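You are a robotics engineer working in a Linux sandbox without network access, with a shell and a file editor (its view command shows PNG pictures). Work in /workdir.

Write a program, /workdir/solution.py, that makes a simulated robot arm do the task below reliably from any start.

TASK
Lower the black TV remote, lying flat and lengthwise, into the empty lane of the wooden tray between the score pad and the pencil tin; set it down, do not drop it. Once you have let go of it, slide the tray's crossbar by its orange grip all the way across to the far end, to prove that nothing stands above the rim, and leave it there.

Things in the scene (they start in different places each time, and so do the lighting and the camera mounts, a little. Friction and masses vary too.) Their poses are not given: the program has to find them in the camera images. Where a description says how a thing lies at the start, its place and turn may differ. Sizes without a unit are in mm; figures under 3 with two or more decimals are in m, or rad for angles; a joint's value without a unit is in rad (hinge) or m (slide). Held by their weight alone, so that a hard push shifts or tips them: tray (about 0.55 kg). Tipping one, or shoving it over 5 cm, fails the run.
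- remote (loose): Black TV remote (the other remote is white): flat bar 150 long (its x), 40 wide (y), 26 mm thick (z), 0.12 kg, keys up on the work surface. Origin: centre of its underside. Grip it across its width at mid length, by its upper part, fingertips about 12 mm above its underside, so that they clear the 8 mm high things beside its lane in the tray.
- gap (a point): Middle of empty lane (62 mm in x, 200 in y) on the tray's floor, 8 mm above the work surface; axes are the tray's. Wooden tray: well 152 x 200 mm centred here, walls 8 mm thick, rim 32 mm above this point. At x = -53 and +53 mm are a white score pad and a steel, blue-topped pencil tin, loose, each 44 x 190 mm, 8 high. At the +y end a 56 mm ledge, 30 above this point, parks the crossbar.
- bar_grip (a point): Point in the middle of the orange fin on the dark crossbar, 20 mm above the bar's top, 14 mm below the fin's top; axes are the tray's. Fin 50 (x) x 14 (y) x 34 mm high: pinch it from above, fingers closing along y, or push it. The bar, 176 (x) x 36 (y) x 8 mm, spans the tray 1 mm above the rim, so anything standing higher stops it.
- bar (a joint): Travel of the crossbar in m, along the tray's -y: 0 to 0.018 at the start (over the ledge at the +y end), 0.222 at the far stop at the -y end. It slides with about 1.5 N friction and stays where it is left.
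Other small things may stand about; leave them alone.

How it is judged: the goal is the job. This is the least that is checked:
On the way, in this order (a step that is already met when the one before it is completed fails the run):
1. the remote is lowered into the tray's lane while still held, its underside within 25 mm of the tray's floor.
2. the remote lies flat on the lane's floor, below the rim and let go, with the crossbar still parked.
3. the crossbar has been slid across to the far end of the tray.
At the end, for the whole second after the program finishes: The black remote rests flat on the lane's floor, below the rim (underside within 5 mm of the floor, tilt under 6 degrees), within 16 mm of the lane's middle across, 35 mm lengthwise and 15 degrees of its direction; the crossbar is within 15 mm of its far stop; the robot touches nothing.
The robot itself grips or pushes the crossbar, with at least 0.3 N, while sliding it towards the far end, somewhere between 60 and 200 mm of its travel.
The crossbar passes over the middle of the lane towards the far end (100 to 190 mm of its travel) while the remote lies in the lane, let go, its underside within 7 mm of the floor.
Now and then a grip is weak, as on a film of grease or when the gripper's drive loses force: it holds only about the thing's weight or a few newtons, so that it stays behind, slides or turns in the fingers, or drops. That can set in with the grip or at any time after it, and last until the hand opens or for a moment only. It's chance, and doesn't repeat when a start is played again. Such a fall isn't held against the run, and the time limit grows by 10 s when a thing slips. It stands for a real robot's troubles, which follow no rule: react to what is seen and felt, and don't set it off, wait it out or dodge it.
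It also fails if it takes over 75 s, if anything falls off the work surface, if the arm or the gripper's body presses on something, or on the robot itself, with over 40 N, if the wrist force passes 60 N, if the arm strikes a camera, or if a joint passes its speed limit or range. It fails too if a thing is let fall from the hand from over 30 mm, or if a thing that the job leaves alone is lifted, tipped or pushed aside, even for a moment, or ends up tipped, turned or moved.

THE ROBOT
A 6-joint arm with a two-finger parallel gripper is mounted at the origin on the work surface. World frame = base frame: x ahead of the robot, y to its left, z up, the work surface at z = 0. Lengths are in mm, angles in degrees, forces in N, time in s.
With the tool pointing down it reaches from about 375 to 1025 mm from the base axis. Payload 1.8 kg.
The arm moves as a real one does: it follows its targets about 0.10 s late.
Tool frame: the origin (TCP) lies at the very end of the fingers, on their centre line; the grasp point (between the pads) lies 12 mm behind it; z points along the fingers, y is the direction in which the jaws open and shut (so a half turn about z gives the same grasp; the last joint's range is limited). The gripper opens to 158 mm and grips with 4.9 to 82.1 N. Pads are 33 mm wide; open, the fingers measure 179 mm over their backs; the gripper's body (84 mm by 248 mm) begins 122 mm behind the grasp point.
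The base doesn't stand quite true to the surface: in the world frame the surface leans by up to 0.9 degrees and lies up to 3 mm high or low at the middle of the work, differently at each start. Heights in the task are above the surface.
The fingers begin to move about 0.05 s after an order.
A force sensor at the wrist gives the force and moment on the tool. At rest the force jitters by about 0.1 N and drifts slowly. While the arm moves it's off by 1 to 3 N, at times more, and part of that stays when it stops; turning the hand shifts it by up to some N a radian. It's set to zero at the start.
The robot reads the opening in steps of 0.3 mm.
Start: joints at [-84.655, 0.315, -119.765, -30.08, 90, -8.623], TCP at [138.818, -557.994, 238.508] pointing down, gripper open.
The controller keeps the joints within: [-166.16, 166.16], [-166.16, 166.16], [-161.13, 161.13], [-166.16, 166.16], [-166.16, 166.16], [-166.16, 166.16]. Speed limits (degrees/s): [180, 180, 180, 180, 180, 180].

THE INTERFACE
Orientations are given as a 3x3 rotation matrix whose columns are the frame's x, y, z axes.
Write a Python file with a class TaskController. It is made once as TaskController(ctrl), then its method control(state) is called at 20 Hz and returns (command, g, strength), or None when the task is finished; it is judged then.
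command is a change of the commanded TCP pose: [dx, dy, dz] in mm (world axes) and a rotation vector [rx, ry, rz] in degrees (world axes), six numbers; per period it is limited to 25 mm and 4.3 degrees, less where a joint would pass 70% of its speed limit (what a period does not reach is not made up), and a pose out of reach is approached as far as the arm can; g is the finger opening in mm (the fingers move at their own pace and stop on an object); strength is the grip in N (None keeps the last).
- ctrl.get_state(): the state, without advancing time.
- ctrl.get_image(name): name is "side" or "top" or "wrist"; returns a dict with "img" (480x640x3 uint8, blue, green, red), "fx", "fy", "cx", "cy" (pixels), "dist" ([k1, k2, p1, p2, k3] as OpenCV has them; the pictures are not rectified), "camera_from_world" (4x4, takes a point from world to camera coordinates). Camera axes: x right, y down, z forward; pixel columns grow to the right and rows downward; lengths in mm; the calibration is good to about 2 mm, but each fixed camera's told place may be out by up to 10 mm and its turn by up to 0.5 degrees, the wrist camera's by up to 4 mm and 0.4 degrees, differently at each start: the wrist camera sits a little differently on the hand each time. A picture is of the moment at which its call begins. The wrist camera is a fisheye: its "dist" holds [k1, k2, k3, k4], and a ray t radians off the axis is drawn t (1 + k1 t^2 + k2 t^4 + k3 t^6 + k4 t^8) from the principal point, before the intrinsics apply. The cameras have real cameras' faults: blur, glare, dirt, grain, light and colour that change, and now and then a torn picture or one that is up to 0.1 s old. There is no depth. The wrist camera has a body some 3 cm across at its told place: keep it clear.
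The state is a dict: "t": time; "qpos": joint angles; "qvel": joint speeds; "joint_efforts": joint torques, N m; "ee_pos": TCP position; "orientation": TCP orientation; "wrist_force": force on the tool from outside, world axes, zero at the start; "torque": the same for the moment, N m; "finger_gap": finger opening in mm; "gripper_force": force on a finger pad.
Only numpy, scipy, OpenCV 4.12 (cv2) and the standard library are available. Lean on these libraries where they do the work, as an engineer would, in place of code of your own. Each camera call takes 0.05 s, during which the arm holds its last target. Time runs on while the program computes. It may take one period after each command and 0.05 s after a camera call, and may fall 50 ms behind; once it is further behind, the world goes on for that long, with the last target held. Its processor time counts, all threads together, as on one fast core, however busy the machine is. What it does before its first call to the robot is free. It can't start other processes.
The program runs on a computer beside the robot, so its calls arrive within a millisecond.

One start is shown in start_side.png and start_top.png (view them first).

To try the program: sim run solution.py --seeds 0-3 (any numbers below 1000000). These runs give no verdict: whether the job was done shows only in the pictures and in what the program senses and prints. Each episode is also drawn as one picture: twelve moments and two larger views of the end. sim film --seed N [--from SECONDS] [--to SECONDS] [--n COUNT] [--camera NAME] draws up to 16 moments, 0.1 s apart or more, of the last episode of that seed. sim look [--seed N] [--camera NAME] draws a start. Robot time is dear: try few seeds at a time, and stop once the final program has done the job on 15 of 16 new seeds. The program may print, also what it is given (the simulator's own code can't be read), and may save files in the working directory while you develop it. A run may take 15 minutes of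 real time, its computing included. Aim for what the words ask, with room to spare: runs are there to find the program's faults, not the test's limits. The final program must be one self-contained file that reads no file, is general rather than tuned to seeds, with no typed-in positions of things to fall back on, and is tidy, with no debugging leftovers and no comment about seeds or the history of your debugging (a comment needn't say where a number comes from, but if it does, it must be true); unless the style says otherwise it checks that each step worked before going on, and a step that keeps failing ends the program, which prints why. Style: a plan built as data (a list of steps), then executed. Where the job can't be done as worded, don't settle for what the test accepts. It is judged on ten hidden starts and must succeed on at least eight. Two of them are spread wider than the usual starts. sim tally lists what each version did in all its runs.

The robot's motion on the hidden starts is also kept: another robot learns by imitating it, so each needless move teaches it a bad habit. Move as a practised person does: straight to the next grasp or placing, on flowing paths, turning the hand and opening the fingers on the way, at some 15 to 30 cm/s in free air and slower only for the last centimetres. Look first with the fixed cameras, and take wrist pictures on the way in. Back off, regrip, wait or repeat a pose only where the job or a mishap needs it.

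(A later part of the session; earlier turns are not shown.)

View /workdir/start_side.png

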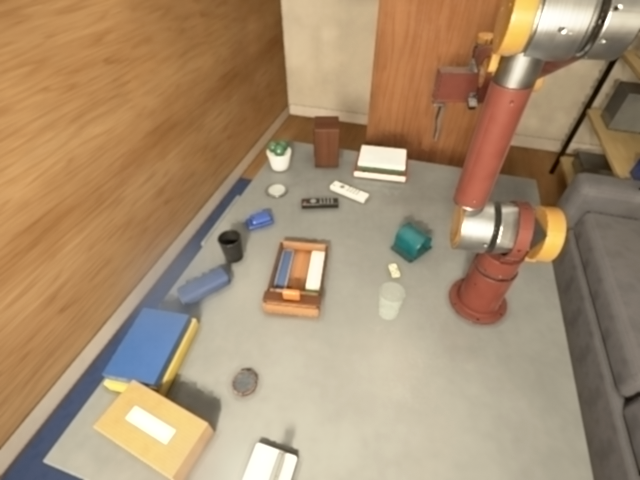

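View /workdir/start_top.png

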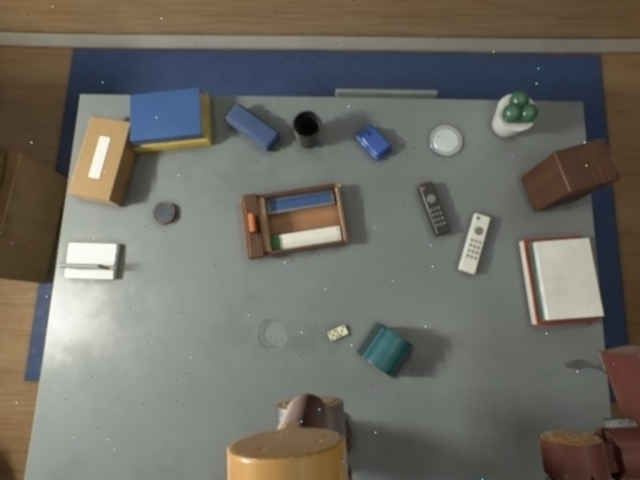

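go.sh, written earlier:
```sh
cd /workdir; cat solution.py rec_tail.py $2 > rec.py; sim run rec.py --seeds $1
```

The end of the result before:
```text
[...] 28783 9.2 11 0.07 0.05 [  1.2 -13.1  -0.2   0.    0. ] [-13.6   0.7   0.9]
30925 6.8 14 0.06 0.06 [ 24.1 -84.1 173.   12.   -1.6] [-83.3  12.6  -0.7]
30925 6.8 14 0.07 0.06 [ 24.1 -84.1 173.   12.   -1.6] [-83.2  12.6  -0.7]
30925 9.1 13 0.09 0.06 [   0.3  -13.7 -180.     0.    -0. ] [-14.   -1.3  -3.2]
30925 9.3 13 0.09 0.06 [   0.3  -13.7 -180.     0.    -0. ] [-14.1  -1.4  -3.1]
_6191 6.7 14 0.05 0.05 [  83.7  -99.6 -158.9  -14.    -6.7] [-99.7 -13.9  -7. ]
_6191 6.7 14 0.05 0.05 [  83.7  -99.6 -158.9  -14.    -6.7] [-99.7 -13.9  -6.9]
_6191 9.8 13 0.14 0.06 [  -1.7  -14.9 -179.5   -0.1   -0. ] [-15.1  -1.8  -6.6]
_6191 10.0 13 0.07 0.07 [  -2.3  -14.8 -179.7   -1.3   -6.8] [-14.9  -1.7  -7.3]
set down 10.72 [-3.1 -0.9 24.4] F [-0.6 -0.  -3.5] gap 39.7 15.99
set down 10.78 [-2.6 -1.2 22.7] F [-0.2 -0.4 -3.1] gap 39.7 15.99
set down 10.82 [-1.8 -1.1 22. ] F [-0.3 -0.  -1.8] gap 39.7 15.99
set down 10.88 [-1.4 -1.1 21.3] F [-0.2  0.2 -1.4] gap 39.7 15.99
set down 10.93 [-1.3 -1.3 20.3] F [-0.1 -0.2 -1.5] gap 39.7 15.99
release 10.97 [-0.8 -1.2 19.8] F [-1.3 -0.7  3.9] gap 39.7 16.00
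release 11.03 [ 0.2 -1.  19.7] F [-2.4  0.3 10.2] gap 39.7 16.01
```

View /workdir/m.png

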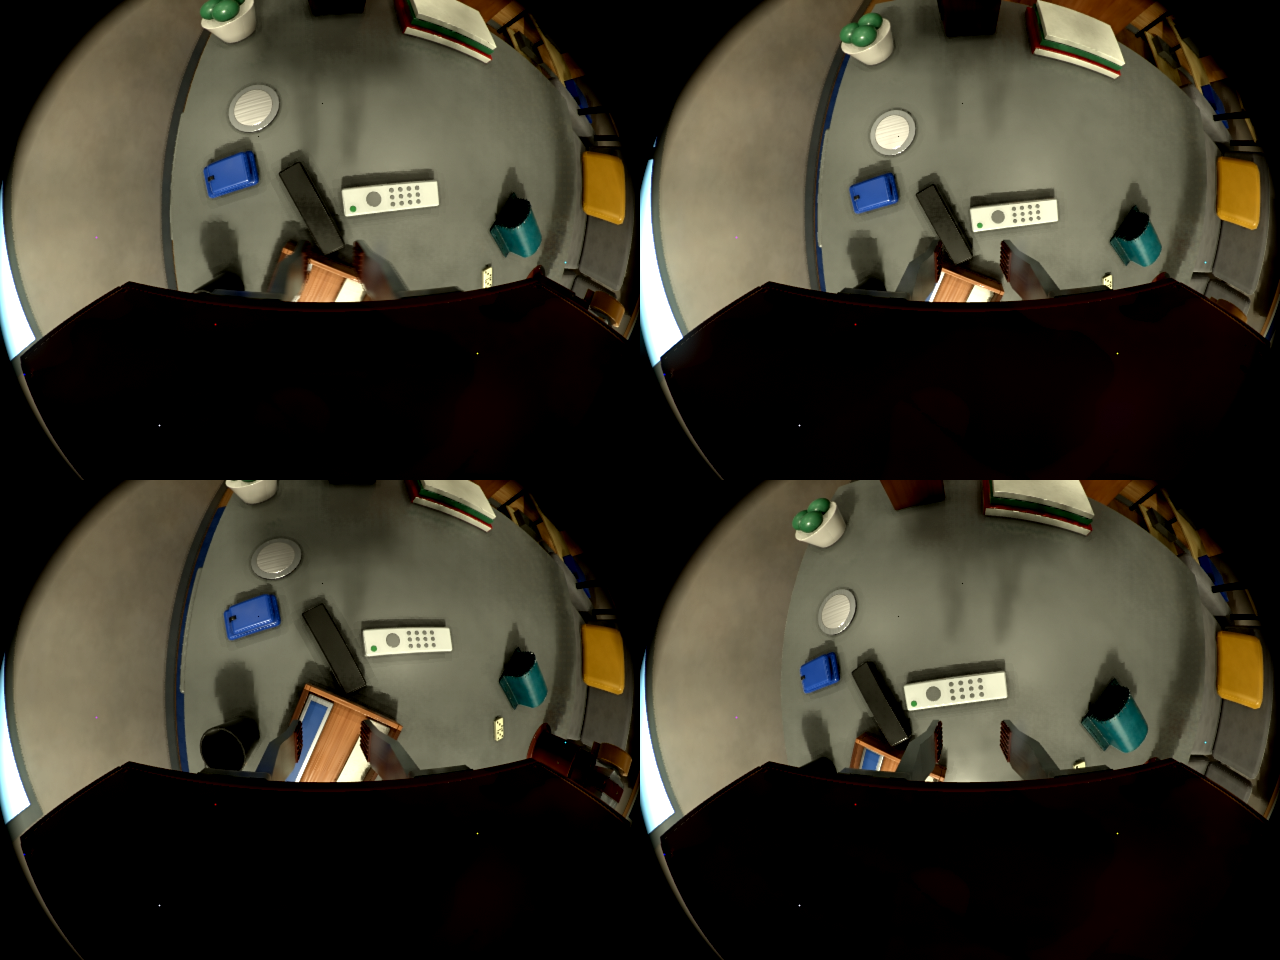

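```bash
cd /workdir && cat -n solution.py | sed -n 1,420p
```

```bash
cd /workdir && cat -n solution.py | sed -n '421,$p'; cat go.sh; cat summ.py
```

```text
     1	"""Lay the black remote in the tray's lane, then slide the crossbar over it.
     2	
     3	Lengths are in mm, angles in radians, times in s. A frame is a 4x4 matrix; a pose is
     4	[x, y, z, yaw, pitch, roll]. The "hand" frame is the tool frame turned half about its x
     5	axis, so that its z points up like the remote's and the tray's. The wrist camera sits on
     6	the hand's +x side.
     7	"""
     8	from collections import deque, namedtuple
     9	from itertools import product
    10	
    11	import cv2
    12	import numpy as np
    13	from scipy.ndimage import map_coordinates
    14	from scipy.optimize import least_squares
    15	from scipy.spatial.transform import Rotation
    16	
    17	cv2.setNumThreads(1)
    18	
    19	# Robot
    20	PERIOD, LAG = 0.05, 0.10
    21	MAX_STEP, MAX_TURN = 24.5, np.radians(4.2)
    22	START_TARGET = np.array([138.818, -557.994, 238.508, np.radians(-76.032), 0, 0])
    23	WRIST_RANGE = np.radians(158)
    24	SHOULDER_OFFSET, WRIST_HEIGHT = 86.0, 305.0
    25	NEAREST_REACH = 395.0
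    26	HAND_FROM_TOOL = np.diag([1.0, -1.0, -1.0])
    27	FINGER_EDGE = 13.5      # from the fingers' centre line to where their edges meet the fin
    28	WORK_MIDDLE, WORK_REACH = (600.0, 0.0), 560.0      # the square searched in the fixed cameras' pictures
    29	UP = np.array([0.0, 0.0, 1.0])
    30	
    31	# Remote, in its own frame; a key is (x, y, radius)
    32	REMOTE_HALF = np.array([75.0, 20.0])
    33	REMOTE_THICKNESS, KEY_HEIGHT = 26.0, 26.5
    34	KEYS = np.array([(60.2, 10, 5.5), (26, 0, 12.3)]
    35	                + [(x, y, 4) for x in (-4, -19, -34, -49) for y in (-11, 0, 11)])
    36	KEY_POINTS = np.c_[KEYS[:, :2], np.full(len(KEYS), KEY_HEIGHT)]
    37	
    38	# Tray, in the frame of the lane's middle
    39	FLOOR, RIM, BAR_TOP, FIN_TOP = 8.0, 32.0, 41.0, 75.0
    40	BAR_HOME, BAR_TRAVEL, BAR_HALF, FIN_HALF = 138.0, 222.0, 18.0, 7.0
    41	
    42	# Choices
    43	SPEED, TURN_RATE, ACCELERATION = 270.0, np.radians(70), 900.0
    44	DESCENT_SPEED, PUSH_SPEED, CREEP_SPEED = 150.0, 170.0, 20.0
    45	GRIP_FORCE, OPEN_GAP, PUSH_GAP = 16.0, 64.0, 16.0
    46	# Grips, best first: (fingertips over the underside, opening, room around the fingers); places along the remote
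    47	GRIPS = ((12, OPEN_GAP, 7), (12, 56, 6), (12, 54, 3), (16, 52, 3), (19, 50, 1))
    48	GRIP_SHIFTS = (0, -15, 15, -30, 30, -45, 45, -55, 55)
    49	HOVER, CARRY_HEIGHT, LOOK_HEIGHT, CREEP_HEIGHT = 100.0, 105.0, 80.0, 10.0
    50	VANTAGES = ((-30, 0, 170), (-130, 50, 130), (-40, -110, 130))     # from a lost remote, in the hand's axes
    51	TOUCH_FORCE, KNOCK_FORCE = 4.0, 9.0
    52	LOOK_INTERVAL = 0.14
    53	EDGE_STEP = 0.5
    54	SMALL_TURNS = np.radians([-4, 0, 4])
    55	
    56	
    57	class StepFailed(Exception):
    58	    """A step's check did not pass."""
    59	
    60	
    61	# ---------------------------------------------------------------- geometry
    62	
    63	def frame(x=0.0, y=0.0, z=0.0, yaw=0.0, pitch=0.0, roll=0.0):
    64	    result = np.eye(4)
    65	    result[:3, :3] = Rotation.from_euler("ZYX", [yaw, pitch, roll]).as_matrix()
    66	    result[:3, 3] = x, y, z
    67	    return result
    68	
    69	
    70	def pose_of(matrix, near_yaw=0.0):
    71	    """The pose of a frame, with its yaw unwound to lie nearest to near_yaw."""
    72	    angles = Rotation.from_matrix(matrix[:3, :3]).as_euler("ZYX")
    73	    angles[0] = near_yaw + wrap(angles[0] - near_yaw)
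    74	    return np.r_[matrix[:3, 3], angles]
    75	
    76	
    77	def wrap(angle, period=2 * np.pi):
    78	    return (angle + period / 2) % period - period / 2
    79	
    80	
    81	def apply(matrix, points):
    82	    return np.asarray(points, float) @ matrix[:3, :3].T + matrix[:3, 3]
    83	
    84	
    85	def relative(base, other):
    86	    return np.linalg.solve(base, other)
    87	
    88	
    89	def tilt_of(matrix):
    90	    return np.arccos(np.clip(matrix[2, 2], -1, 1))
    91	
    92	
    93	def distance(first, second):
    94	    return np.linalg.norm(first[:3, 3] - second[:3, 3])
    95	
    96	
    97	class Sightings(list):
    98	    """Frames of one thing from pictures taken on the move, any of which may be stale or torn."""
    99	
   100	    @property
   101	    def best(self):
   102	        yaw = pose_of(self[-1])[3]
   103	        return frame(*np.median([pose_of(f, yaw) for f in self], axis=0))
   104	
   105	    @property
   106	    def settled(self):
   107	        return len(self) > 3 or any(distance(self[-1], other) < 3 for other in self[:-1])
   108	
   109	
   110	def limited(vector, limit):
   111	    return vector * min(1.0, limit / max(np.linalg.norm(vector), 1e-9))
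   112	
   113	
   114	# ---------------------------------------------------------------- vision
   115	
   116	class View:
   117	    """A picture with its calibration; shift corrects the told place, in camera axes."""
   118	
   119	    def __init__(self, picture, shift=0.0, hand=None, gap=None):
   120	        self.image = picture["img"]
   121	        self.matrix = np.array([[picture["fx"], 0, picture["cx"]],
   122	                                [0, picture["fy"], picture["cy"]], [0, 0, 1.0]])
   123	        self.dist = np.asarray(picture["dist"], float)
   124	        self.model = cv2.fisheye if len(self.dist) == 4 else cv2
   125	        self.from_world = np.array(picture["camera_from_world"], float)
   126	        self.from_world[:3, 3] += shift
   127	        self.centre = np.linalg.inv(self.from_world)[:3, 3]
   128	        self.hand, self.gap = hand, gap
   129	
   130	    def project(self, points):
   131	        local = apply(self.from_world, points).reshape(-1, 1, 3)
   132	        pixels = self.model.projectPoints(local, np.zeros(3), np.zeros(3), self.matrix, self.dist)[0]
   133	        return pixels.reshape(-1, 2)
   134	
   135	    def rectify(self, plane, half, scale):
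   136	        """The xy plane of a frame as a picture, about +-half mm wide, at scale mm a pixel."""
   137	        nx, ny = (int(round(h / scale)) for h in half)
   138	        to_plane = np.array([[scale, 0, -nx * scale], [0, scale, -ny * scale], [0, 0, 0], [0, 0, 1]])
   139	        rays = (self.from_world @ plane @ to_plane)[:3]
   140	        maps = self.model.initUndistortRectifyMap(self.matrix, self.dist, np.linalg.inv(rays), np.eye(3),
   141	                                                  (2 * nx + 1, 2 * ny + 1), cv2.CV_32FC1)
   142	        return cv2.remap(self.image, *maps, cv2.INTER_LINEAR,
   143	                         borderMode=cv2.BORDER_REPLICATE).astype(np.float32)
   144	
   145	    def sees(self, points, covers=()):
   146	        return in_sight(self.from_world, self.hand, self.gap, points, covers)
   147	
   148	
   149	def in_sight(camera_from_world, hand, gap, points, covers=()):
   150	    """Which points the gripper leaves in the wrist camera's sight; covers are (frame, half size) plates."""
   151	    x, y, z = apply(camera_from_world, points).T
   152	    visible = (y < 0.27 * z) & (y > -1.5 * z) & (abs(x) < 1.5 * z)      # the body fills the picture's foot
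   153	
   154	    def crossings(plane):
   155	        eye = np.linalg.inv(camera_from_world @ plane)[:3, 3]
   156	        local = apply(np.linalg.inv(plane), points)
   157	        xy = eye[:2] + (local - eye)[:, :2] * (eye[2] / (eye[2] - local[:, 2:]))
   158	        return np.where(local[:, 2:] < 0, abs(xy), np.inf)
   159	
   160	    for height in range(0, 135, 12):
   161	        x, y = crossings(hand @ frame(z=height)).T
   162	        visible &= (x > 22) | (y < gap / 2 - 2) | (y > gap / 2 + 14 + 0.2 * height)
   163	    for plate, half in covers:
   164	        visible &= (crossings(plate) > np.add(half, 3)).any(axis=1)
   165	    return visible
   166	
   167	
   168	def patch_grid(half, scale):
   169	    return np.meshgrid(*(np.arange(-round(h / scale), round(h / scale) + 1) * scale for h in half))
   170	
   171	
   172	def coverage(depth, scale):
   173	    return np.clip(depth / scale + 0.5, 0, 1).astype(np.float32)
   174	
   175	
   176	def detail(picture, sigma):
   177	    return picture - cv2.GaussianBlur(picture, (0, 0), sigma)
   178	
   179	
   180	def best_match(picture, template):
   181	    """Correlation of the best match, and its offset in pixels from the picture's middle."""
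   182	    scores = cv2.matchTemplate(picture, template, cv2.TM_CCOEFF_NORMED)
   183	    _, best, _, (u, v) = cv2.minMaxLoc(scores)
   184	    offset = np.array([u, v]) - (np.array(scores.shape[::-1]) - 1) / 2
   185	    for axis, line in enumerate((scores[v, max(u - 1, 0):u + 2], scores[max(v - 1, 0):v + 2, u])):
   186	        if len(line) == 3:
   187	            offset[axis] += 0.5 * (line[2] - line[0]) / (2 * line[1] - line[0] - line[2] + 1e-6)
   188	    return best, offset
   189	
   190	
   191	def search(view, start, height, reach, turns, scale, feature, templates):
   192	    """Best match of the templates around a frame, over shifts and turns: (score, frame, template's index)."""
   193	    half = np.array(templates[0].shape[1::-1]) * scale / 2 + reach
   194	    best = (-1.0, start, 0)
   195	    for turn in turns:
   196	        turned = start @ frame(yaw=turn)
   197	        picture = feature(view.rectify(turned @ frame(z=height), half, scale))
   198	        for index, template in enumerate(templates):
   199	            score, offset = best_match(picture, template)
   200	            if score > best[0]:
   201	                best = (score, turned @ frame(*offset * scale), index)
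   202	    return best
   203	
   204	
   205	def search_remote(view, start, reach, turns, scale, either_way=False, white=False):
   206	    """Look for light keys on a dark face (the white remote has them the other way round): (score, frame).
   207	
   208	    Only fine detail is matched, so that shadows and glare count little."""
   209	    border = 10
   210	    x, y = patch_grid(REMOTE_HALF - 2 + border * scale, scale)
   211	    drawing = 0.6 * coverage(np.maximum(abs(x) - REMOTE_HALF[0], abs(y) - REMOTE_HALF[1]), scale)
   212	    for key_x, key_y, radius in KEYS:
   213	        drawing += coverage(radius - np.hypot(x - key_x, y - key_y), scale)
   214	    template = detail(cv2.GaussianBlur(drawing, (0, 0), 1.0), 6 / scale)[border:-border, border:-border]
   215	    template = template * (-1 if white else 1)
   216	    score, found, reversed_ = search(view, start, KEY_HEIGHT, reach, turns, scale,
   217	                                     lambda bgr: detail(cv2.log(bgr[..., 2] + 20), 6 / scale),
   218	                                     [template] + either_way * [template[::-1, ::-1].copy()])
   219	    return score, found @ frame(yaw=np.pi * reversed_)
   220	
   221	
   222	def locate_remote(view):
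   223	    """The remote's frame, to some 15 mm, from a fixed camera's picture, or None."""
   224	    score, found = search_remote(view, frame(*WORK_MIDDLE), WORK_REACH, np.radians(np.arange(0, 180, 5)), 2.5, True)
   225	    return search_remote(view, found, 8, np.radians(np.arange(-3, 4)), 2.5)[1] if score > 0.56 else None
   226	
   227	
   228	def search_tray(view, start, reach, turns, scale):
   229	    """Look for warm wood holding a white and a blue strip: (score, frame, the tin's side as +-1)."""
   230	    x, y = patch_grid((114, 186), scale)
   231	    templates, tin_sides = [], (1, -1)
   232	    for tin in tin_sides:
   233	        template = np.zeros(x.shape + (2,), np.float32)
   234	        parts = [(0, 28, 84, 136, (0.7, 0)), (-53 * tin, 0, 22, 95, (0, 0.2)),      # wood, pad
   235	                 (53 * tin, 0, 20, 93, (-0.6, 0)), (0, 130, 25, 8, (1.2, 0.05))]    # tin, fin
   236	        for middle_x, middle_y, half_x, half_y, look in parts:
   237	            inside = coverage(np.minimum(half_x - abs(x - middle_x), half_y - abs(y - middle_y)), scale)
   238	            template += inside[..., None] * (np.float32(look) - template)
   239	        templates.append(template)
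   240	
   241	    def warmth_and_light(bgr):
   242	        blue, green, red = cv2.split(cv2.log(bgr + 8))
   243	        return cv2.merge([red - blue, 0.3 * green])
   244	
   245	    score, found, index = search(view, start, 20.0, reach, turns, scale, warmth_and_light, templates)
   246	    return score, found, tin_sides[index]
   247	
   248	
   249	def fit_keys(view, guess, may_tilt):
   250	    """The remote's frame from the centres of its keys, or None. The guess must be within 4 mm."""
   251	    scale, slack = 0.75, 6
   252	    plane = guess @ frame(z=KEY_HEIGHT)
   253	    picture = detail(view.rectify(plane, REMOTE_HALF + 5, scale)[..., 2], 3 / scale)
   254	    middle = (np.array(picture.shape[::-1]) - 1) / 2
   255	    model, seen = [], []
   256	    for key, point, visible in zip(KEYS, KEY_POINTS, view.sees(apply(guess, KEY_POINTS))):
   257	        x, y = patch_grid([key[2] + 2.3] * 2, scale)
   258	        size = len(x) + 2 * slack
   259	        window = cv2.getRectSubPix(picture, (size, size), tuple(middle + key[:2] / scale))
   260	        inside = key[2] - np.hypot(x, y)
   261	        score, offset = best_match(window, coverage(inside, 2.0) - coverage(inside, 7.5))
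   262	        if visible and score > 0.45 and abs(offset).max() < slack:
   263	            model.append(point)
   264	            seen.append([*(key[:2] + offset * scale), 0])
   265	    if len(model) < 8 or np.ptp(model, axis=0)[0] < 55:
   266	        return None
   267	    seen = apply(view.from_world @ plane, seen)
   268	    start = view.from_world @ guess
   269	
   270	    def errors(change, stiffness):
   271	        points = apply(start @ frame(*change), model)
   272	        pixels = (points[:, :2] / points[:, 2:] - seen[:, :2] / seen[:, 2:]) * view.matrix[0, 0]
   273	        return np.r_[pixels.ravel(), stiffness * change[4:]]
   274	
   275	    def solve(stiffness):
   276	        fit = least_squares(errors, np.zeros(6), args=(stiffness,), loss="soft_l1", f_scale=0.3,
   277	                            x_scale=[1, 1, 3, 0.02, 0.05, 0.05], ftol=1e-3, max_nfev=12)
   278	        return np.mean(abs(fit.fun[:-2])), guess @ frame(*fit.x)
   279	
   280	    error, found = solve(300.0)
   281	    if may_tilt and error > 0.15:
   282	        tilted_error, tilted = solve(1.0)
   283	        if tilted_error < 0.6 * error:
   284	            error, found = tilted_error, tilted
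   285	    return found if error < 0.5 else None
   286	
   287	
   288	def track_remote(view, guess, reach, turns=(0.0,), may_tilt=False, either_way=False):
   289	    """The remote's frame in a wrist picture, looked for near a guess, or None."""
   290	    score, found = search_remote(view, guess, reach, turns, 1.8, either_way)
   291	    return fit_keys(view, found, may_tilt) if score > 0.35 else None
   292	
   293	
   294	def edge(first, last, normal, spacing):
   295	    """Samples along a straight edge: rows of (point, tangent, normal)."""
   296	    span = np.subtract(last, first)
   297	    length = np.linalg.norm(span)
   298	    points = np.linspace(first, last, int(length / spacing) + 1)
   299	    return np.stack(np.broadcast_arrays(points, span / length, normal), axis=1)
   300	
   301	
   302	def edge_slopes(view, values, place, edges, reach):
   303	    """Slope of values across each sample of a frame's edges: (distances along the normal, slopes)."""
   304	    along = np.arange(-reach - EDGE_STEP, reach + 1.5 * EDGE_STEP, EDGE_STEP)
   305	    pixels = view.project(apply(place, edges[:, 0]))
   306	    direction = view.project(apply(place, edges[:, 0] + edges[:, 2])) - pixels
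   307	    samples = pixels[:, None] + along[None, :, None] * direction[:, None]
   308	    profile = map_coordinates(values, [samples[..., 1], samples[..., 0]], order=1, mode="nearest")
   309	    return along[1:-1], cv2.GaussianBlur(profile[:, 2:] - profile[:, :-2], (7, 1), 1.2)
   310	
   311	
   312	def edge_jacobian(view, place, edges):
   313	    """How far each sample seems to move along its normal when the frame changes its x, y, z and yaw."""
   314	    points, tangents, normals = edges.transpose(1, 0, 2)
   315	    planes = np.cross(tangents, points - apply(np.linalg.inv(place), view.centre))
   316	    planes /= np.sum(planes * normals, axis=1, keepdims=True)
   317	    return np.c_[planes, np.cross(points, planes)[:, 2]]
   318	
   319	
   320	def vote_edges(view, values, start, edges, changes):
   321	    """Of the changes (x, y, z, yaw) to a frame, take the one that puts most of its edges on rises of values."""
   322	    offsets = changes @ edge_jacobian(view, start, edges).T
   323	    along, slope = edge_slopes(view, values, start, edges, np.ceil(abs(offsets).max()))
   324	    support = cv2.GaussianBlur(np.tanh(slope / np.percentile(abs(slope), 90).clip(0.1)), (7, 1), 1.5)
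   325	    votes = support[np.arange(len(edges)), np.rint((offsets - along[0]) / EDGE_STEP).astype(int)].sum(axis=1)
   326	    return start @ frame(*changes[votes.argmax()])
   327	
   328	
   329	def fit_edges(view, values, start, edges, reach, stiffness):
   330	    """Shift and turn a frame until its edges lie on rises of values: (frame, which samples agree).
   331	
   332	    stiffness holds x, y, z and yaw to the start, in mm of edge error for each mm or radian."""
   333	    along, slope = edge_slopes(view, values, start, edges, reach)
   334	    rise, peak = slope.max(axis=1), along[slope.argmax(axis=1)]
   335	    mass = np.maximum(slope - 0.5 * rise[:, None], 0) * (abs(along - peak[:, None]) <= 2) + 1e-9
   336	    offsets = mass @ along / mass.sum(axis=1)
   337	    weight = np.clip(rise / max(np.median(rise), 1e-3), 0, 1) * (abs(peak) < reach)
   338	    jacobian = edge_jacobian(view, start, edges)
   339	    system = np.vstack([jacobian * weight[:, None], np.diag(stiffness)])
   340	    wanted = np.r_[offsets * weight, np.zeros(4)]
   341	    change = least_squares(lambda c: system @ c - wanted, np.zeros(4), lambda c: system.copy(), loss="soft_l1",
   342	                           f_scale=0.5, x_scale=[1, 1, 3, 0.01], ftol=1e-3, max_nfev=12).x
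   343	    return start @ frame(*change), (abs(jacobian @ change - offsets) < 1.5) & (weight > 0.2)
   344	
   345	
   346	def tray_edges(eye, tin_side):
   347	    """The tray's colour edges as seen from eye; the normals point to the warmer side."""
   348	    z = -FLOOR if eye[1] < -108 else RIM
   349	    edges = [edge((-78, -108, z), (78, -108, z), (0, 1, 0), 4)]
   350	    for side in (1, -1):
   351	        across = side * eye[0]
   352	        lines = [(84, -1, -FLOOR if across > 84 else RIM, -102, 96, 4)]      # wall against the table
   353	        if side == tin_side:
   354	            lines.append((38, -1, 8, -78, 78, 6))                            # the tin's blue top
   355	        else:
   356	            lines.append((31, -1, 0 if across < 31 else 8, -88, 64, 6))      # pad against the lane
   357	        if across < 60:
   358	            lines.append((68 if side == tin_side else 75, 1, 8, -78, 64, 6))
   359	        edges += [edge((side * x, first, z), (side * x, last, z), (side * inward, 0, 0), spacing)
   360	                  for x, inward, z, first, last, spacing in lines]
   361	    return np.concatenate(edges)
   362	
   363	
   364	def warmth(view):
   365	    blue, _, red = cv2.split(view.image)
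   366	    return cv2.subtract(red, blue, dtype=cv2.CV_32F)
   367	
   368	
   369	def track_tray(view, guess, tin_side, remote, travel=0.0):
   370	    """The tray's frame from its edges in a wrist picture, looked for within 16 mm of a guess, or None."""
   371	    values = warmth(view)
   372	    edges = tray_edges(apply(np.linalg.inv(guess), view.centre), tin_side)
   373	    covers = [(remote @ frame(z=KEY_HEIGHT), REMOTE_HALF),
   374	              (guess @ frame(0, BAR_HOME - travel, BAR_TOP), (88, BAR_HALF))]
   375	    edges = edges[view.sees(apply(guess, edges[:, 0]), covers)]
   376	    if len(edges) < 50:
   377	        return None
   378	    shifts = np.arange(-16, 17, 2.0)
   379	    changes = np.stack(np.meshgrid(shifts, shifts, [-5, 0, 5], np.radians([-2.5, 0, 2.5])), axis=-1).reshape(-1, 4)
   380	    found = vote_edges(view, values, guess, edges, changes)
   381	    for reach in (3.5, 2.5):
   382	        found, agree = fit_edges(view, values, found, edges, reach, [0.02, 0.02, 0.1, 2.0])
   383	    x, y, _ = edges[agree, 0].T
   384	    far_wall = y == -108
   385	    support = min(sum(far_wall), sum(x[~far_wall] > 0), sum(x[~far_wall] < 0))
   386	    return found if agree.mean() > 0.55 and support >= 8 and abs(found[2, 3] - guess[2, 3]) < 11 else None
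   387	
   388	
   389	def track_bar(view, tray):
   390	    """Travel of the crossbar near the far end, from its back edge against the pad and the tin, or None."""
   391	    reach = 35.0
   392	    middle = BAR_TRAVEL - reach + 10
   393	    y = BAR_HOME - middle + BAR_HALF
   394	    edges = np.concatenate([edge((40 * side, y, BAR_TOP), (68 * side, y, BAR_TOP), (0, -1, 0), 3) for side in (1, -1)])
   395	    along, slope = edge_slopes(view, warmth(view), tray, edges, reach)
   396	    best = slope.mean(axis=0).argmax()
   397	    agreeing = abs(along[slope.argmax(axis=1)] - along[best]) < 3
   398	    return middle + along[best] if agreeing.mean() > 0.4 else None
   399	
   400	
   401	def wrist_camera_shift(view):
   402	    """Error of the wrist camera's told place, in its own axes, from the outline of the open pads."""
   403	    edges = []
   404	    for side in (1, -1):
   405	        y = side * view.gap / 2
   406	        edges += [edge((-12, y, 4.5), (10, y, 4.5), (0, -side, 0), 1.2), edge((-15, y, 10), (-15, y, 42), (-1, 0, 0), 3)]
   407	    grey = cv2.cvtColor(view.image, cv2.COLOR_BGR2GRAY).astype(np.float32)
   408	    found = view.hand
   409	    for reach in (7, 3):
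   410	        found, agree = fit_edges(view, grey, found, np.concatenate(edges), reach, [0.1, 0.1, 0.1, 300])
   411	    shift = found[:3, 3] - view.hand[:3, 3]
   412	    if agree.mean() < 0.7 or np.linalg.norm(shift) > 8:
   413	        return np.zeros(3)
   414	    return view.from_world[:3, :3] @ shift
   415	
   416	
   417	# ---------------------------------------------------------------- motion
   418	
   419	class Path:
   420	    """The hand's wanted pose over time: a sum of smooth strokes that may overlap."""
```

```text
   421	
   422	    def __init__(self, pose):
   423	        self.base, self.strokes = np.array(pose, float), []
   424	
   425	    @property
   426	    def goal(self):
   427	        return self.base + sum(stroke[0] for stroke in self.strokes)
   428	
   429	    @property
   430	    def end(self):
   431	        return max((start + cruise + ramp for _, start, cruise, ramp in self.strokes), default=0.0)
   432	
   433	    def at(self, time):
   434	        def run(t, ramp):
   435	            rising = np.clip(t, 0, ramp)
   436	            return rising / 2 - ramp / (2 * np.pi) * np.sin(np.pi * rising / ramp) + max(t - ramp, 0)
   437	
   438	        return self.base + sum(change * (run(time - start, ramp) - run(time - start - cruise, ramp)) / cruise
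   439	                               for change, start, cruise, ramp in self.strokes)
   440	
   441	    @staticmethod
   442	    def timing(change, speed=SPEED):
   443	        """Time from the start until braking begins, and the time that braking takes."""
   444	        length = max(np.linalg.norm(change[:3]), np.linalg.norm(change[3:]) * speed / TURN_RATE)
   445	        ramp = max(0.15, min(np.sqrt(np.pi * length / 2 / ACCELERATION), np.pi * speed / 2 / ACCELERATION))
   446	        return max(length / speed, ramp), ramp
   447	
   448	    def add(self, change, start, speed=SPEED, timing=None):
   449	        """Add a stroke; returns the time at which it ends."""
   450	        change = np.r_[change, np.zeros(6 - len(change))]
   451	        cruise, ramp = timing or self.timing(change, speed)
   452	        self.strokes.append((change, start, cruise, ramp))
   453	        return start + cruise + ramp
   454	
   455	    def brake(self, time, ramp=0.2):
   456	        """Drop what is planned and come to rest."""
   457	        change = (self.at(time + 0.01) - self.at(time - 0.01)) / 0.02 * ramp
   458	        self.base = self.at(time) - change / 2
   459	        self.strokes = [(change, time - ramp, ramp, ramp)]
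   460	
   461	
   462	class Arm:
   463	    """Follows a Path and keeps what the robot senses. Its generators yield once a period."""
   464	
   465	    def __init__(self, ctrl):
   466	        self.ctrl, self.state = ctrl, ctrl.get_state()
   467	        self.path, self.target = Path(START_TARGET), frame(*START_TARGET)
   468	        self.opening = self.state["finger_gap"]
   469	        self.camera_shift = np.zeros(3)
   470	        self.camera_from_hand = None
   471	        self.clock = 0.0
   472	        self.looked = -np.inf
   473	        self.forces, self.pad_forces = deque(maxlen=11), deque(maxlen=3)
   474	
   475	    @property
   476	    def hand(self):
   477	        result = np.eye(4)
   478	        result[:3, :3] = self.state["orientation"] @ HAND_FROM_TOOL
   479	        result[:3, 3] = self.state["ee_pos"]
   480	        return result
   481	
   482	    @property
   483	    def gap(self):
   484	        return self.state["finger_gap"]
   485	
   486	    @property
   487	    def moving(self):
   488	        return self.clock < self.path.end + LAG
   489	
   490	    def sense(self, state):
   491	        self.state = state
   492	        self.clock += PERIOD
   493	        self.forces.append(np.array(state["wrist_force"]))
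   494	        self.pad_forces.append(state["gripper_force"])
   495	
   496	    def command(self):
   497	        wanted = frame(*self.path.at(self.clock + PERIOD))
   498	        step = limited(wanted[:3, 3] - self.target[:3, 3], MAX_STEP)
   499	        turn = limited(Rotation.from_matrix(wanted[:3, :3] @ self.target[:3, :3].T).as_rotvec(), MAX_TURN)
   500	        self.target[:3, 3] += step
   501	        self.target[:3, :3] = Rotation.from_rotvec(turn).as_matrix() @ self.target[:3, :3]
   502	        return np.r_[step, np.degrees(turn)], self.opening, GRIP_FORCE
   503	
   504	    def still_picture(self, name):
   505	        """Median of three pictures, which drops grain and a torn one."""
   506	        pictures = [self.ctrl.get_image(name) for _ in range(3)]
   507	        return dict(pictures[-1], img=np.sort([p["img"] for p in pictures], axis=0)[1])
   508	
   509	    def calibrate_camera(self):
   510	        """With the arm at rest and the fingers wide open, find where the wrist camera sits on the hand."""
   511	        picture = self.still_picture("wrist")
   512	        self.state = self.ctrl.get_state()
   513	        self.camera_from_hand = picture["camera_from_world"] @ self.hand
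   514	        self.camera_shift = wrist_camera_shift(View(picture, 0.0, self.hand, self.gap))
   515	
   516	    def may_look(self):
   517	        return self.clock - self.looked > LOOK_INTERVAL
   518	
   519	    def would_see(self, points):
   520	        hand = self.hand
   521	        return in_sight(self.camera_from_hand @ np.linalg.inv(hand), hand, self.gap, points)
   522	
   523	    def look(self):
   524	        """A wrist picture, with the hand's frame that belongs to its told place."""
   525	        self.looked = self.clock
   526	        picture = self.ctrl.get_image("wrist")
   527	        hand = np.linalg.solve(picture["camera_from_world"], self.camera_from_hand)
   528	        return View(picture, self.camera_shift, hand, self.gap)
   529	
   530	    def steer(self, goal):
   531	        """Bend the path so that it ends at this frame."""
   532	        old = self.path.goal
   533	        self.path.add(pose_of(goal, old[3]) - old, self.clock, 120.0)
   534	
   535	    def travel(self, change, start):
   536	        """A stroke across the table, bowed outwards if it would pass too near the base."""
   537	        origin = self.path.goal[:2]
   538	        cruise, ramp = self.path.timing(change)
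   539	        line = origin + np.linspace(0, 1, 11)[:, None] * change[:2]
   540	        radii = np.linalg.norm(line, axis=1)
   541	        lacking = min(NEAREST_REACH, radii[0], radii[-1]) - radii.min()
   542	        if lacking > 1:
   543	            bow, quarter = line[5] / radii[5] * 1.3 * lacking, (cruise + ramp) / 4
   544	            self.path.add(bow, start, timing=(quarter, quarter))
   545	            self.path.add(-bow, start + 2 * quarter, timing=(quarter, quarter))
   546	        return self.path.add(change, start)
   547	
   548	    def finish(self):
   549	        """Let a move in free air end. If the controller has cut it short, start afresh from where the hand is."""
   550	        while self.moving:
   551	            yield
   552	        error = relative(self.target, self.hand)
   553	        if np.linalg.norm(error[:3, 3]) > 10 or Rotation.from_matrix(error[:3, :3]).magnitude() > 0.05:
   554	            self.target = self.hand
   555	            self.path = Path(pose_of(self.target, self.path.goal[3]))
   556	
   557	    def force_rise(self, direction):
   558	        """How far the force along direction has risen over the last moments."""
   559	        along = np.array(self.forces) @ direction
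   560	        return along[-1] - np.median(along)
   561	
   562	    def hold_here(self):
   563	        self.path = Path(np.r_[self.state["ee_pos"], self.path.at(self.clock)[3:]])
   564	
   565	    def stop(self):
   566	        """Brake smoothly, but at once when going down."""
   567	        if self.target[2, 3] < self.state["ee_pos"][2] - 8:
   568	            self.hold_here()
   569	        else:
   570	            self.path.brake(self.clock)
   571	
   572	
   573	def wrist_angle(position, yaw):
   574	    """The last joint's angle with the hand pointing down."""
   575	    return np.arctan2(position[1], position[0]) - np.arcsin(SHOULDER_OFFSET / np.hypot(*position[:2])) - yaw
   576	
   577	
   578	def tray_height(points):
   579	    """Height of the tray and what is on it, below points given in its frame."""
   580	    x, y = abs(points[:, 0]), points[:, 1]
   581	    return np.select([(x < 25) & (y > 113) & (y < 145), (x < 88) & (y > 102) & (y < 156),
   582	                      (x < 31) & (abs(y) < 100), (x < 76) & (abs(y) < 100), (x < 84) & (y > -108) & (y < 164)],
   583	                     [FIN_TOP, BAR_TOP, 0, 8, RIM], -FLOOR)
   584	
   585	
   586	# ---------------------------------------------------------------- the job
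   587	
   588	class Job:
   589	    """The steps of the job: generators that raise StepFailed when their check does not pass.
   590	
   591	    A recovery is a generator too; it returns the name of the step at which to go on, or None for the same."""
   592	
   593	    def __init__(self, arm):
   594	        self.arm = arm
   595	        self.remote = self.tray = None      # frames in the world
   596	        self.tin_side = None
   597	        self.obstacles = []                 # (frame, half size) of boxes that a regrip has to avoid
   598	        self.in_hand = None                 # the remote's frame in the hand's, while it is held
   599	        self.rough = True                   # only a fixed camera has seen them
   600	        self.disturbed = False              # the remote has been handled and may lie anyhow
   601	        self.lowered = False                # it has been held just above the lane's floor
   602	        self.seated = False                 # it has been seen lying in the lane
   603	        self.travel = 0.0                   # the least that the crossbar is taken to have travelled
   604	        self.stop_felt = False              # the last push ended against the crossbar's stop
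   605	        self.lean = 0.0                     # of the hand while it pushes the crossbar
   606	
   607	    # -- finding and gripping the remote
   608	
   609	    def survey(self):
   610	        """Find the tray and the remote with the fixed cameras, and true up the wrist camera."""
   611	        for name in ("top", "side"):
   612	            view = View(self.arm.still_picture(name))
   613	            if self.tray is None:
   614	                score, tray, _ = search_tray(view, frame(*WORK_MIDDLE, FLOOR), WORK_REACH,
   615	                                             np.radians(np.arange(-60, 61, 5)), 6.0)
   616	                if score > 0.5:
   617	                    _, self.tray, self.tin_side = search_tray(view, tray, 12, np.radians(np.arange(-5, 6)), 3.0)
   618	            if self.remote is None:
   619	                self.remote = locate_remote(view)
   620	            if self.tray is not None and self.remote is not None:
   621	                self.arm.calibrate_camera()
   622	                yield
   623	                return
   624	        raise StepFailed("the fixed cameras do not show the " + ("tray" if self.tray is None else "black remote"))
   625	
   626	    def choose_grasp(self):
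   627	        """The hand's pose at the grasp, and the opening: mid length, unless something is in the fingers' way."""
   628	        now, final = self.arm.path.goal[3], pose_of(self.tray)[3] - np.pi / 2
   629	        remote = pose_of(self.remote) * [1, 1, 1, 1, 1, 0]
   630	
   631	        def yaw_for(turn):
   632	            return final + wrap(remote[3] + turn - final)
   633	
   634	        def turning(turn):
   635	            yaw = yaw_for(turn)
   636	            return abs(yaw - now) + abs(final - yaw) + 10 * (abs(wrist_angle(remote, yaw)) > WRIST_RANGE)
   637	
   638	        turn = min((0.0, np.pi), key=turning)
   639	        for (height, gap, margin), shift in product(GRIPS, GRIP_SHIFTS):
   640	            hand = frame(*remote) @ frame(z=height, yaw=turn) @ frame(shift)
   641	            if not self.disturbed or self.fingers_fit(hand, gap, margin):
   642	                return pose_of(hand, yaw_for(turn)), gap
   643	        raise StepFailed("there is no room for the fingers beside the remote")
   644	
   645	    def fingers_fit(self, hand, gap, margin):
   646	        along, across = 16.5 + margin, gap / 2 + 10.5 + margin
   647	        tip = np.array(list(product(np.linspace(-along, along, 9), np.linspace(20, across, 7), [0])))
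   648	        tips = apply(hand, np.r_[tip, -tip])
   649	        in_tray = apply(np.linalg.inv(self.tray), tips)
   650	        blocked = in_tray[:, 2] < tray_height(in_tray) + 1
   651	        for box, half in self.obstacles:
   652	            blocked |= (abs(apply(np.linalg.inv(box), tips)) < half).all(axis=1)
   653	        return not blocked.any()
   654	
   655	    def reach_remote(self):
   656	        """Swing over the remote and down around it, steering by wrist pictures."""
   657	        arm, path = self.arm, self.arm.path
   658	        goal, arm.opening = self.choose_grasp()
   659	        change = goal - path.goal
   660	        descent = frame(*goal)[:3, 2] * -np.clip(-change[2], 60, HOVER)
   661	        over = arm.travel(change - np.r_[descent, 0, 0, 0], arm.clock)
   662	        path.add(descent, max(arm.clock, over - 0.35), DESCENT_SPEED)
   663	        seen_at_rest = not self.rough
   664	        sightings = Sightings([self.remote] if seen_at_rest else [])
   665	        while arm.moving:
   666	            if arm.clock > over and distance(arm.hand, frame(*goal)) < 50:
   667	                if not (sightings.settled or seen_at_rest and len(sightings) == 1):
   668	                    raise StepFailed("the wrist camera does not find the remote")
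   669	                if arm.force_rise(UP) > KNOCK_FORCE:
   670	                    arm.hold_here()
   671	                    self.obstacles.append((arm.hand, (12, 60, 30)))
   672	                    raise StepFailed("the fingers met something beside the remote")
   673	            elif not sightings.settled and arm.may_look() and arm.clock > over - 0.45 and (
   674	                    arm.clock > over or arm.would_see(apply(self.remote, KEY_POINTS)).sum() >= 12):
   675	                found = track_remote(arm.look(), self.remote, 32, SMALL_TURNS, self.disturbed, either_way=self.rough)
   676	                if found is not None:
   677	                    sightings.append(found)
   678	                    self.take_remote(sightings.best)
   679	                    goal, arm.opening = self.choose_grasp()
   680	                    arm.steer(frame(*goal))
   681	            yield
   682	        if distance(arm.hand, frame(*goal)) > 6:
   683	            raise StepFailed("the hand did not get to the remote")
   684	
   685	    def take_remote(self, remote):
   686	        """Adopt the wrist camera's estimate. Until the remote is moved, its correction holds for the tray too."""
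   687	        if not self.disturbed:
   688	            self.tray[:3, 3] += (remote - self.remote)[:3, 3] * [1, 1, 0.5]
   689	        self.remote, self.rough = remote, False
   690	
   691	    def grip(self):
   692	        """Close until the fingers stop, and check that they stopped at the remote's width."""
   693	        arm = self.arm
   694	        opened, arm.opening = arm.gap, 0.0
   695	        deadline, before = arm.clock + 1.5, np.inf
   696	        while arm.clock < deadline and not (before - arm.gap < 0.4 and arm.gap < opened - 4):
   697	            before = arm.gap
< truncated lines 278-323 >
... over - 0.35, DESCENT_SPEED)
   744	        expected, sightings, seen = self.tray, Sightings(), False
   745	        while arm.clock < down - 0.25:
   746	            self.check_held()
   747	            sure = sightings.settled and seen
   748	            if arm.clock > over and arm.force_rise(UP) > KNOCK_FORCE:
   749	                arm.hold_here()
   750	                raise StepFailed("the remote met something above the lane")
   751	            if arm.clock > over and not sure and self.height_in_lane() < RIM + 25:
   752	                path.brake(arm.clock)       # the height over the floor is in doubt: creep from here
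   753	                return
   754	            if arm.clock > over - 0.3 and not sure and arm.may_look():
   755	                view = arm.look()
   756	                seen |= self.see_in_hand(view)
   757	                found = track_tray(view, expected, self.tin_side, view.hand @ self.in_hand)
   758	                if found is not None:
   759	                    sightings.append(found)
   760	                    self.tray = sightings.best
   761	                arm.steer(self.placing(CREEP_HEIGHT))
   762	            yield
   763	
   764	    def set_down(self):
   765	        """Creep down until the floor is felt, or is seen to have pushed the remote up between the fingers."""
   766	        arm = self.arm
   767	        arm.path.add(pose_of(self.placing(-7), arm.path.goal[3]) - arm.path.goal, arm.clock, CREEP_SPEED)
   768	        yield
   769	        while arm.moving:
   770	            self.check_held()
   771	            self.lowered |= self.height_in_lane() < 15
   772	            if arm.force_rise(UP) > (TOUCH_FORCE if self.height_in_lane() < CREEP_HEIGHT else KNOCK_FORCE):
   773	                arm.hold_here()
   774	                if not self.lowered:
   775	                    raise StepFailed("the remote met something above the lane's floor")
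   776	                return
   777	            yield
   778	        before = self.in_hand[2, 3]
   779	        if not self.see_in_hand(arm.look()) or self.in_hand[2, 3] < before + 3:
   780	            self.tray[2, 3] += self.height_in_lane()
   781	            raise StepFailed("the lane's floor was not felt")
   782	
   783	    def release(self):
   784	        arm = self.arm
   785	        arm.opening = OPEN_GAP
   786	        deadline = arm.clock + 1.5
   787	        while arm.gap < 2 * REMOTE_HALF[1] + 5:
   788	            if arm.clock > deadline:
   789	                raise StepFailed("the fingers do not open")
   790	            yield
   791	        self.in_hand = None
   792	
   793	    def lies_in_lane(self):
   794	        lying = relative(self.tray, self.remote)
   795	        corners = apply(lying, list(product((-75, 75), (-20, 20), [0])))
   796	        return np.all(abs(corners[:, :2]) < (33, 103)) and abs(lying[2, 3]) < 9 and tilt_of(lying) < 0.12
   797	
   798	    # -- sliding the crossbar
   799	
   800	    def pushing(self, travel, lean, depth=9.0):
   801	        """The hand's frame with the fingers' edges this deep behind the fin, the crossbar being at this travel."""
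   802	        fin_edge = self.tray @ frame(0, BAR_HOME - travel + FIN_HALF, FIN_TOP, -np.pi / 2, lean)
   803	        return fin_edge @ frame(-FINGER_EDGE, 0, -depth)
   804	
   805	    def choose_lean(self):
   806	        """The most that the hand can lean while the elbow has room all along the push."""
   807	        for lean in np.radians([25, 20, 15, 10, 5]):
   808	            wrists = [apply(self.pushing(t, lean), WRIST_HEIGHT * UP) for t in np.linspace(0, BAR_TRAVEL, 7)]
   809	            if min(np.hypot(x, y) for x, y, _ in wrists) > NEAREST_REACH - 20:
   810	                return lean
   811	        return 0.0
   812	
   813	    def reach_fin(self):
   814	        """Arch over the fin and down behind it, checking on the way that the remote lies in the lane."""
   815	        arm, path = self.arm, self.arm.path
   816	        self.lean = self.choose_lean()
   817	        change = pose_of(self.pushing(self.travel - 16, self.lean), path.goal[3]) - path.goal
   818	        lift = max(self.tray[2, 3] + FIN_TOP + 22 - path.goal[2], 0)
   819	        path.add(lift * UP, arm.clock)
   820	        over = path.add(change * [1, 1, 0, 1, 1, 1], arm.clock + 0.25 * (lift > 10))
   821	        down = path.add((change[2] - lift) * UP, max(over - 0.2, arm.clock))
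   822	        looks = 0
   823	        while arm.clock < down - 0.12 or not self.seated:
   824	            if relative(self.tray, arm.hand)[2, 3] > RIM + 5:
   825	                arm.opening = PUSH_GAP
   826	            if not self.seated and arm.clock > over - 0.2 and arm.may_look():
   827	                looks += 1
   828	                found = track_remote(arm.look(), self.remote, 25, SMALL_TURNS, may_tilt=True)
   829	                if found is not None:
   830	                    self.remote = found
   831	                    self.seated = self.lies_in_lane()
   832	                if not self.seated and looks == 3:
   833	                    raise StepFailed("the remote is not seen lying in the lane")
   834	            yield
   835	
   836	    def slide_bar(self):
   837	        """Push the fin along the tray, and creep the last bit until the stop is felt.
   838	
   839	        The tray slides hardly less easily than the bar. So the hand leans into the push and the fingers
   840	        sink along the fin, fastest at first: both press the tray onto the table."""
   841	        arm, path = self.arm, self.arm.path
   842	        start, self.travel = self.travel, max(self.travel, BAR_TRAVEL - 7)
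   843	        depth = 9 + (3 + 30 * np.sin(self.lean)) * (self.travel - start) / BAR_TRAVEL
   844	        push = self.pushing(self.travel, self.lean, depth)
   845	        sinking, ahead = -push[:3, 2], -self.tray[:3, 1]
   846	        braked = path.add(pose_of(push, path.goal[3]) - path.goal, arm.clock, PUSH_SPEED)
   847	        path.add(9 * sinking, arm.clock + 0.15, timing=(0.65, 0.2))
   848	        path.add((BAR_TRAVEL + 14 - self.travel) * ahead + 8 * sinking, braked - 0.2, CREEP_SPEED)
   849	        sliding, self.stop_felt = [], False
   850	        while arm.moving and not self.stop_felt:
   851	            yield
   852	            force = arm.state["gripper_force"]
   853	            if arm.clock > braked and len(sliding) > 3:
   854	                self.stop_felt = force > 1.2 * np.percentile(sliding, 75)
   855	            elif force > 0.2:
   856	                sliding.append(force)
   857	            if arm.force_rise(self.tray[:3, 1]) > KNOCK_FORCE:
   858	                arm.hold_here()
   859	                self.travel = start
   860	                raise StepFailed("the crossbar is blocked")
   861	        arm.hold_here()
   862	
   863	    def withdraw(self):
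   864	        """Lift the hand clear, and see that the crossbar is at its stop."""
   865	        arm, path = self.arm, self.arm.path
   866	        path.add(self.tray[:3, 1] * 15, arm.clock)
   867	        path.add([0, 0, 50, 0, -path.goal[4], -path.goal[5]], arm.clock + 0.1)
   868	        yield from arm.finish()
   869	        for _ in range(3):
   870	            view = arm.look()
   871	            tray = track_tray(view, self.tray, self.tin_side, self.remote, BAR_TRAVEL)
   872	            travel = None if tray is None else track_bar(view, tray)
   873	            if travel is not None and travel < BAR_TRAVEL + 4:
   874	                self.tray, self.travel = tray, travel
   875	                if travel > BAR_TRAVEL - 5:
   876	                    return
   877	                raise StepFailed(f"the crossbar has only travelled {travel:.0f} mm")
   878	            yield
   879	        if not self.stop_felt:
   880	            raise StepFailed("the crossbar's stop was neither felt nor seen")
   881	
   882	    # -- recoveries
   883	
   884	    def pause(self):
   885	        for _ in range(4):
   886	            yield
   887	
   888	    def rise_to(self, height):
   889	        arm = self.arm
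   890	        arm.path.add(max(self.tray[2, 3] - FLOOR + height - arm.path.goal[2], 0) * UP, arm.clock)
   891	
   892	    def search_below(self):
   893	        """Look all round the remote's last known place for it, lying on the table or on something."""
   894	        view = self.arm.look()
   895	        table, turns = self.tray[2, 3] - FLOOR, np.radians(np.arange(0, 180, 6))
   896	        for height in (0, 16, 32, 48):
   897	            score, found = search_remote(view, frame(*self.remote[:2, 3], table + height), 130, turns, 2.2, True)
   898	            for _ in range(2):
   899	                if score > 0.35 and found is not None:
   900	                    found = track_remote(view, found, 6, SMALL_TURNS, may_tilt=True)
   901	            if score > 0.35 and found is not None:
   902	                break
   903	        else:
   904	            return False
   905	        moved = distance(found, self.remote) > 40
   906	        self.take_remote(found)
   907	        if moved:
   908	            tray = track_tray(view, self.tray, self.tin_side, found)
   909	            self.tray = self.tray if tray is None else tray
   910	            score, white = search_remote(view, frame(*found[:2, 3], table), 140, turns, 2.2, True, white=True)
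   911	            if score > 0.5:
   912	                self.obstacles.append((white, (*REMOTE_HALF + 3, REMOTE_THICKNESS + 3)))
   913	        return True
   914	
   915	    def vantages(self):
   916	        """Places from which to look for a lost remote: glare or a finger may hide its keys from any one."""
   917	        yaw = self.arm.path.goal[3]
   918	        yield from apply(frame(*self.remote[:2, 3], 0, yaw), VANTAGES)
   919	        elsewhere = locate_remote(View(self.arm.still_picture("top")))
   920	        if elsewhere is not None:
   921	            self.remote = elsewhere
   922	            yield apply(frame(*elsewhere[:2, 3], 0, yaw), VANTAGES[0])
   923	
   924	    def regain_remote(self):
   925	        """After a mishap with the remote: go on if it is still held, else find where it lies."""
   926	        arm = self.arm
   927	        arm.stop()
   928	        if self.in_hand is not None:
   929	            return "carry"
   930	        self.rise_to(LOOK_HEIGHT if distance(self.remote, self.tray) > 170 else CARRY_HEIGHT)
   931	        yield from self.pause()             # what is slipping out has left the fingers by then
   932	        arm.opening = OPEN_GAP
   933	        yield from arm.finish()
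   934	        places = self.vantages()
   935	        while not self.search_below():
   936	            place = next(places, None)
   937	            if place is None:
   938	                raise StepFailed("the remote is nowhere to be seen keys up")
   939	            place[:2] *= max(1, NEAREST_REACH / np.hypot(*place[:2]))
   940	            arm.travel(np.r_[place, arm.path.goal[3], 0, 0] - arm.path.goal, arm.clock)
   941	            yield from arm.finish()
   942	        self.seated = self.lowered and self.lies_in_lane()
   943	        return "reach fin" if self.seated else "reach remote"
   944	
   945	    def return_to_fin(self):
   946	        self.arm.stop()
   947	        self.rise_to(CARRY_HEIGHT)
   948	        yield from self.arm.finish()
   949	        return "reach fin"
   950	
   951	
   952	Step = namedtuple("Step", "name action recovery attempts")
   953	
   954	PLAN = [
   955	    Step("survey", Job.survey, Job.pause, 4),
   956	    Step("reach remote", Job.reach_remote, Job.regain_remote, 4),
   957	    Step("grip", Job.grip, Job.regain_remote, 4),
   958	    Step("carry", Job.carry, Job.regain_remote, 5),
   959	    Step("set down", Job.set_down, Job.regain_remote, 3),
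   960	    Step("release", Job.release, Job.pause, 2),
   961	    Step("reach fin", Job.reach_fin, Job.regain_remote, 3),
   962	    Step("slide bar", Job.slide_bar, Job.return_to_fin, 2),
   963	    Step("withdraw", Job.withdraw, Job.return_to_fin, 3),
   964	]
   965	
   966	
   967	class TaskController:
   968	    def __init__(self, ctrl):
   969	        self.arm = Arm(ctrl)
   970	        self.job = Job(self.arm)
   971	        self.run = self.execute(PLAN)
   972	
   973	    def execute(self, plan):
   974	        """Run the steps in turn; after a failed one, recover and resume where it says."""
   975	        names = [step.name for step in plan]
   976	        failures = dict.fromkeys(names, 0)
   977	        index = 0
   978	        while index < len(plan):
   979	            step = plan[index]
   980	            try:
   981	                yield from step.action(self.job)
   982	                index += 1
   983	            except StepFailed as failure:
   984	                print(f"{self.arm.state['t']:.1f} s, {step.name}: {failure}")
   985	                failures[step.name] += 1
   986	                try:
   987	                    if failures[step.name] >= step.attempts:
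   988	                        raise StepFailed(f"'{step.name}' failed {step.attempts} times")
   989	                    resume = yield from step.recovery(self.job)
   990	                except StepFailed as reason:
   991	                    print(f"Giving up: {reason}")
   992	                    return
   993	                index = names.index(resume or step.name)
   994	        print("Done.")
   995	
   996	    def control(self, state):
   997	        self.arm.sense(state)
   998	        try:
   999	            next(self.run)
  1000	        except StopIteration:
  1001	            return None
  1002	        return self.arm.command()
cd /workdir; cat solution.py rec_tail.py $2 > rec.py; sim run rec.py --seeds $1
from show import *
import re
txt=open(sys.argv[1] if len(sys.argv)>1 else 'out.txt').read()
for seed,body in re.findall(r'seed (\d+): (.*?)(?=\nseed )',txt,re.S):
    tag=re.search(r'rec (\S+)',body).group(1);log,calls,pics=rec(tag)
    msgs=[l.strip() for l in body.split('printed:')[1].splitlines()[2:]]
    print('seed',seed,tag,body.split('(')[0],'%.1fs'%log[-1][1]['t'],re.search(r"\{.*\}",body).group(0),msgs)
    try:
        g=[l for l in log if l[0]=='carry'][0];rl=[l for l in log if l[0]=='release'][-1];T=rl[5];rs=[l for l in log if l[0]=='release'][0]
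        w=[l for l in log if l[0]=='withdraw'][0]
        seat=[S.relative(T,c[6]) for c in calls if c[2]=='reach fin' and c[6] is not None]
        tr=[S.relative(T,c[6])[:3,3] for c in calls if c[2]=='withdraw' and c[0]=='track_tray' and c[6] is not None]
        miss=[(c[2],c[0][6:]) for c in calls if c[6] is None]
        print('    inhand',g[6][:3,3],'touchTCP',S.apply(np.linalg.inv(T),rs[1]['ee_pos']),'seat',fm(seat[-1])[:4],'stopY %.1f F %.1f'%(S.apply(np.linalg.inv(T),w[1]['ee_pos'])[1],w[1]['gripper_force']),'traymoved',tr[-1] if tr else None,'bar',[float(c[6]) for c in calls if c[0]=='track_bar' and c[6] is not None],'pics',len(pics)-6,'miss',miss)
    except Exception as e: print('   ',repr(e))
```

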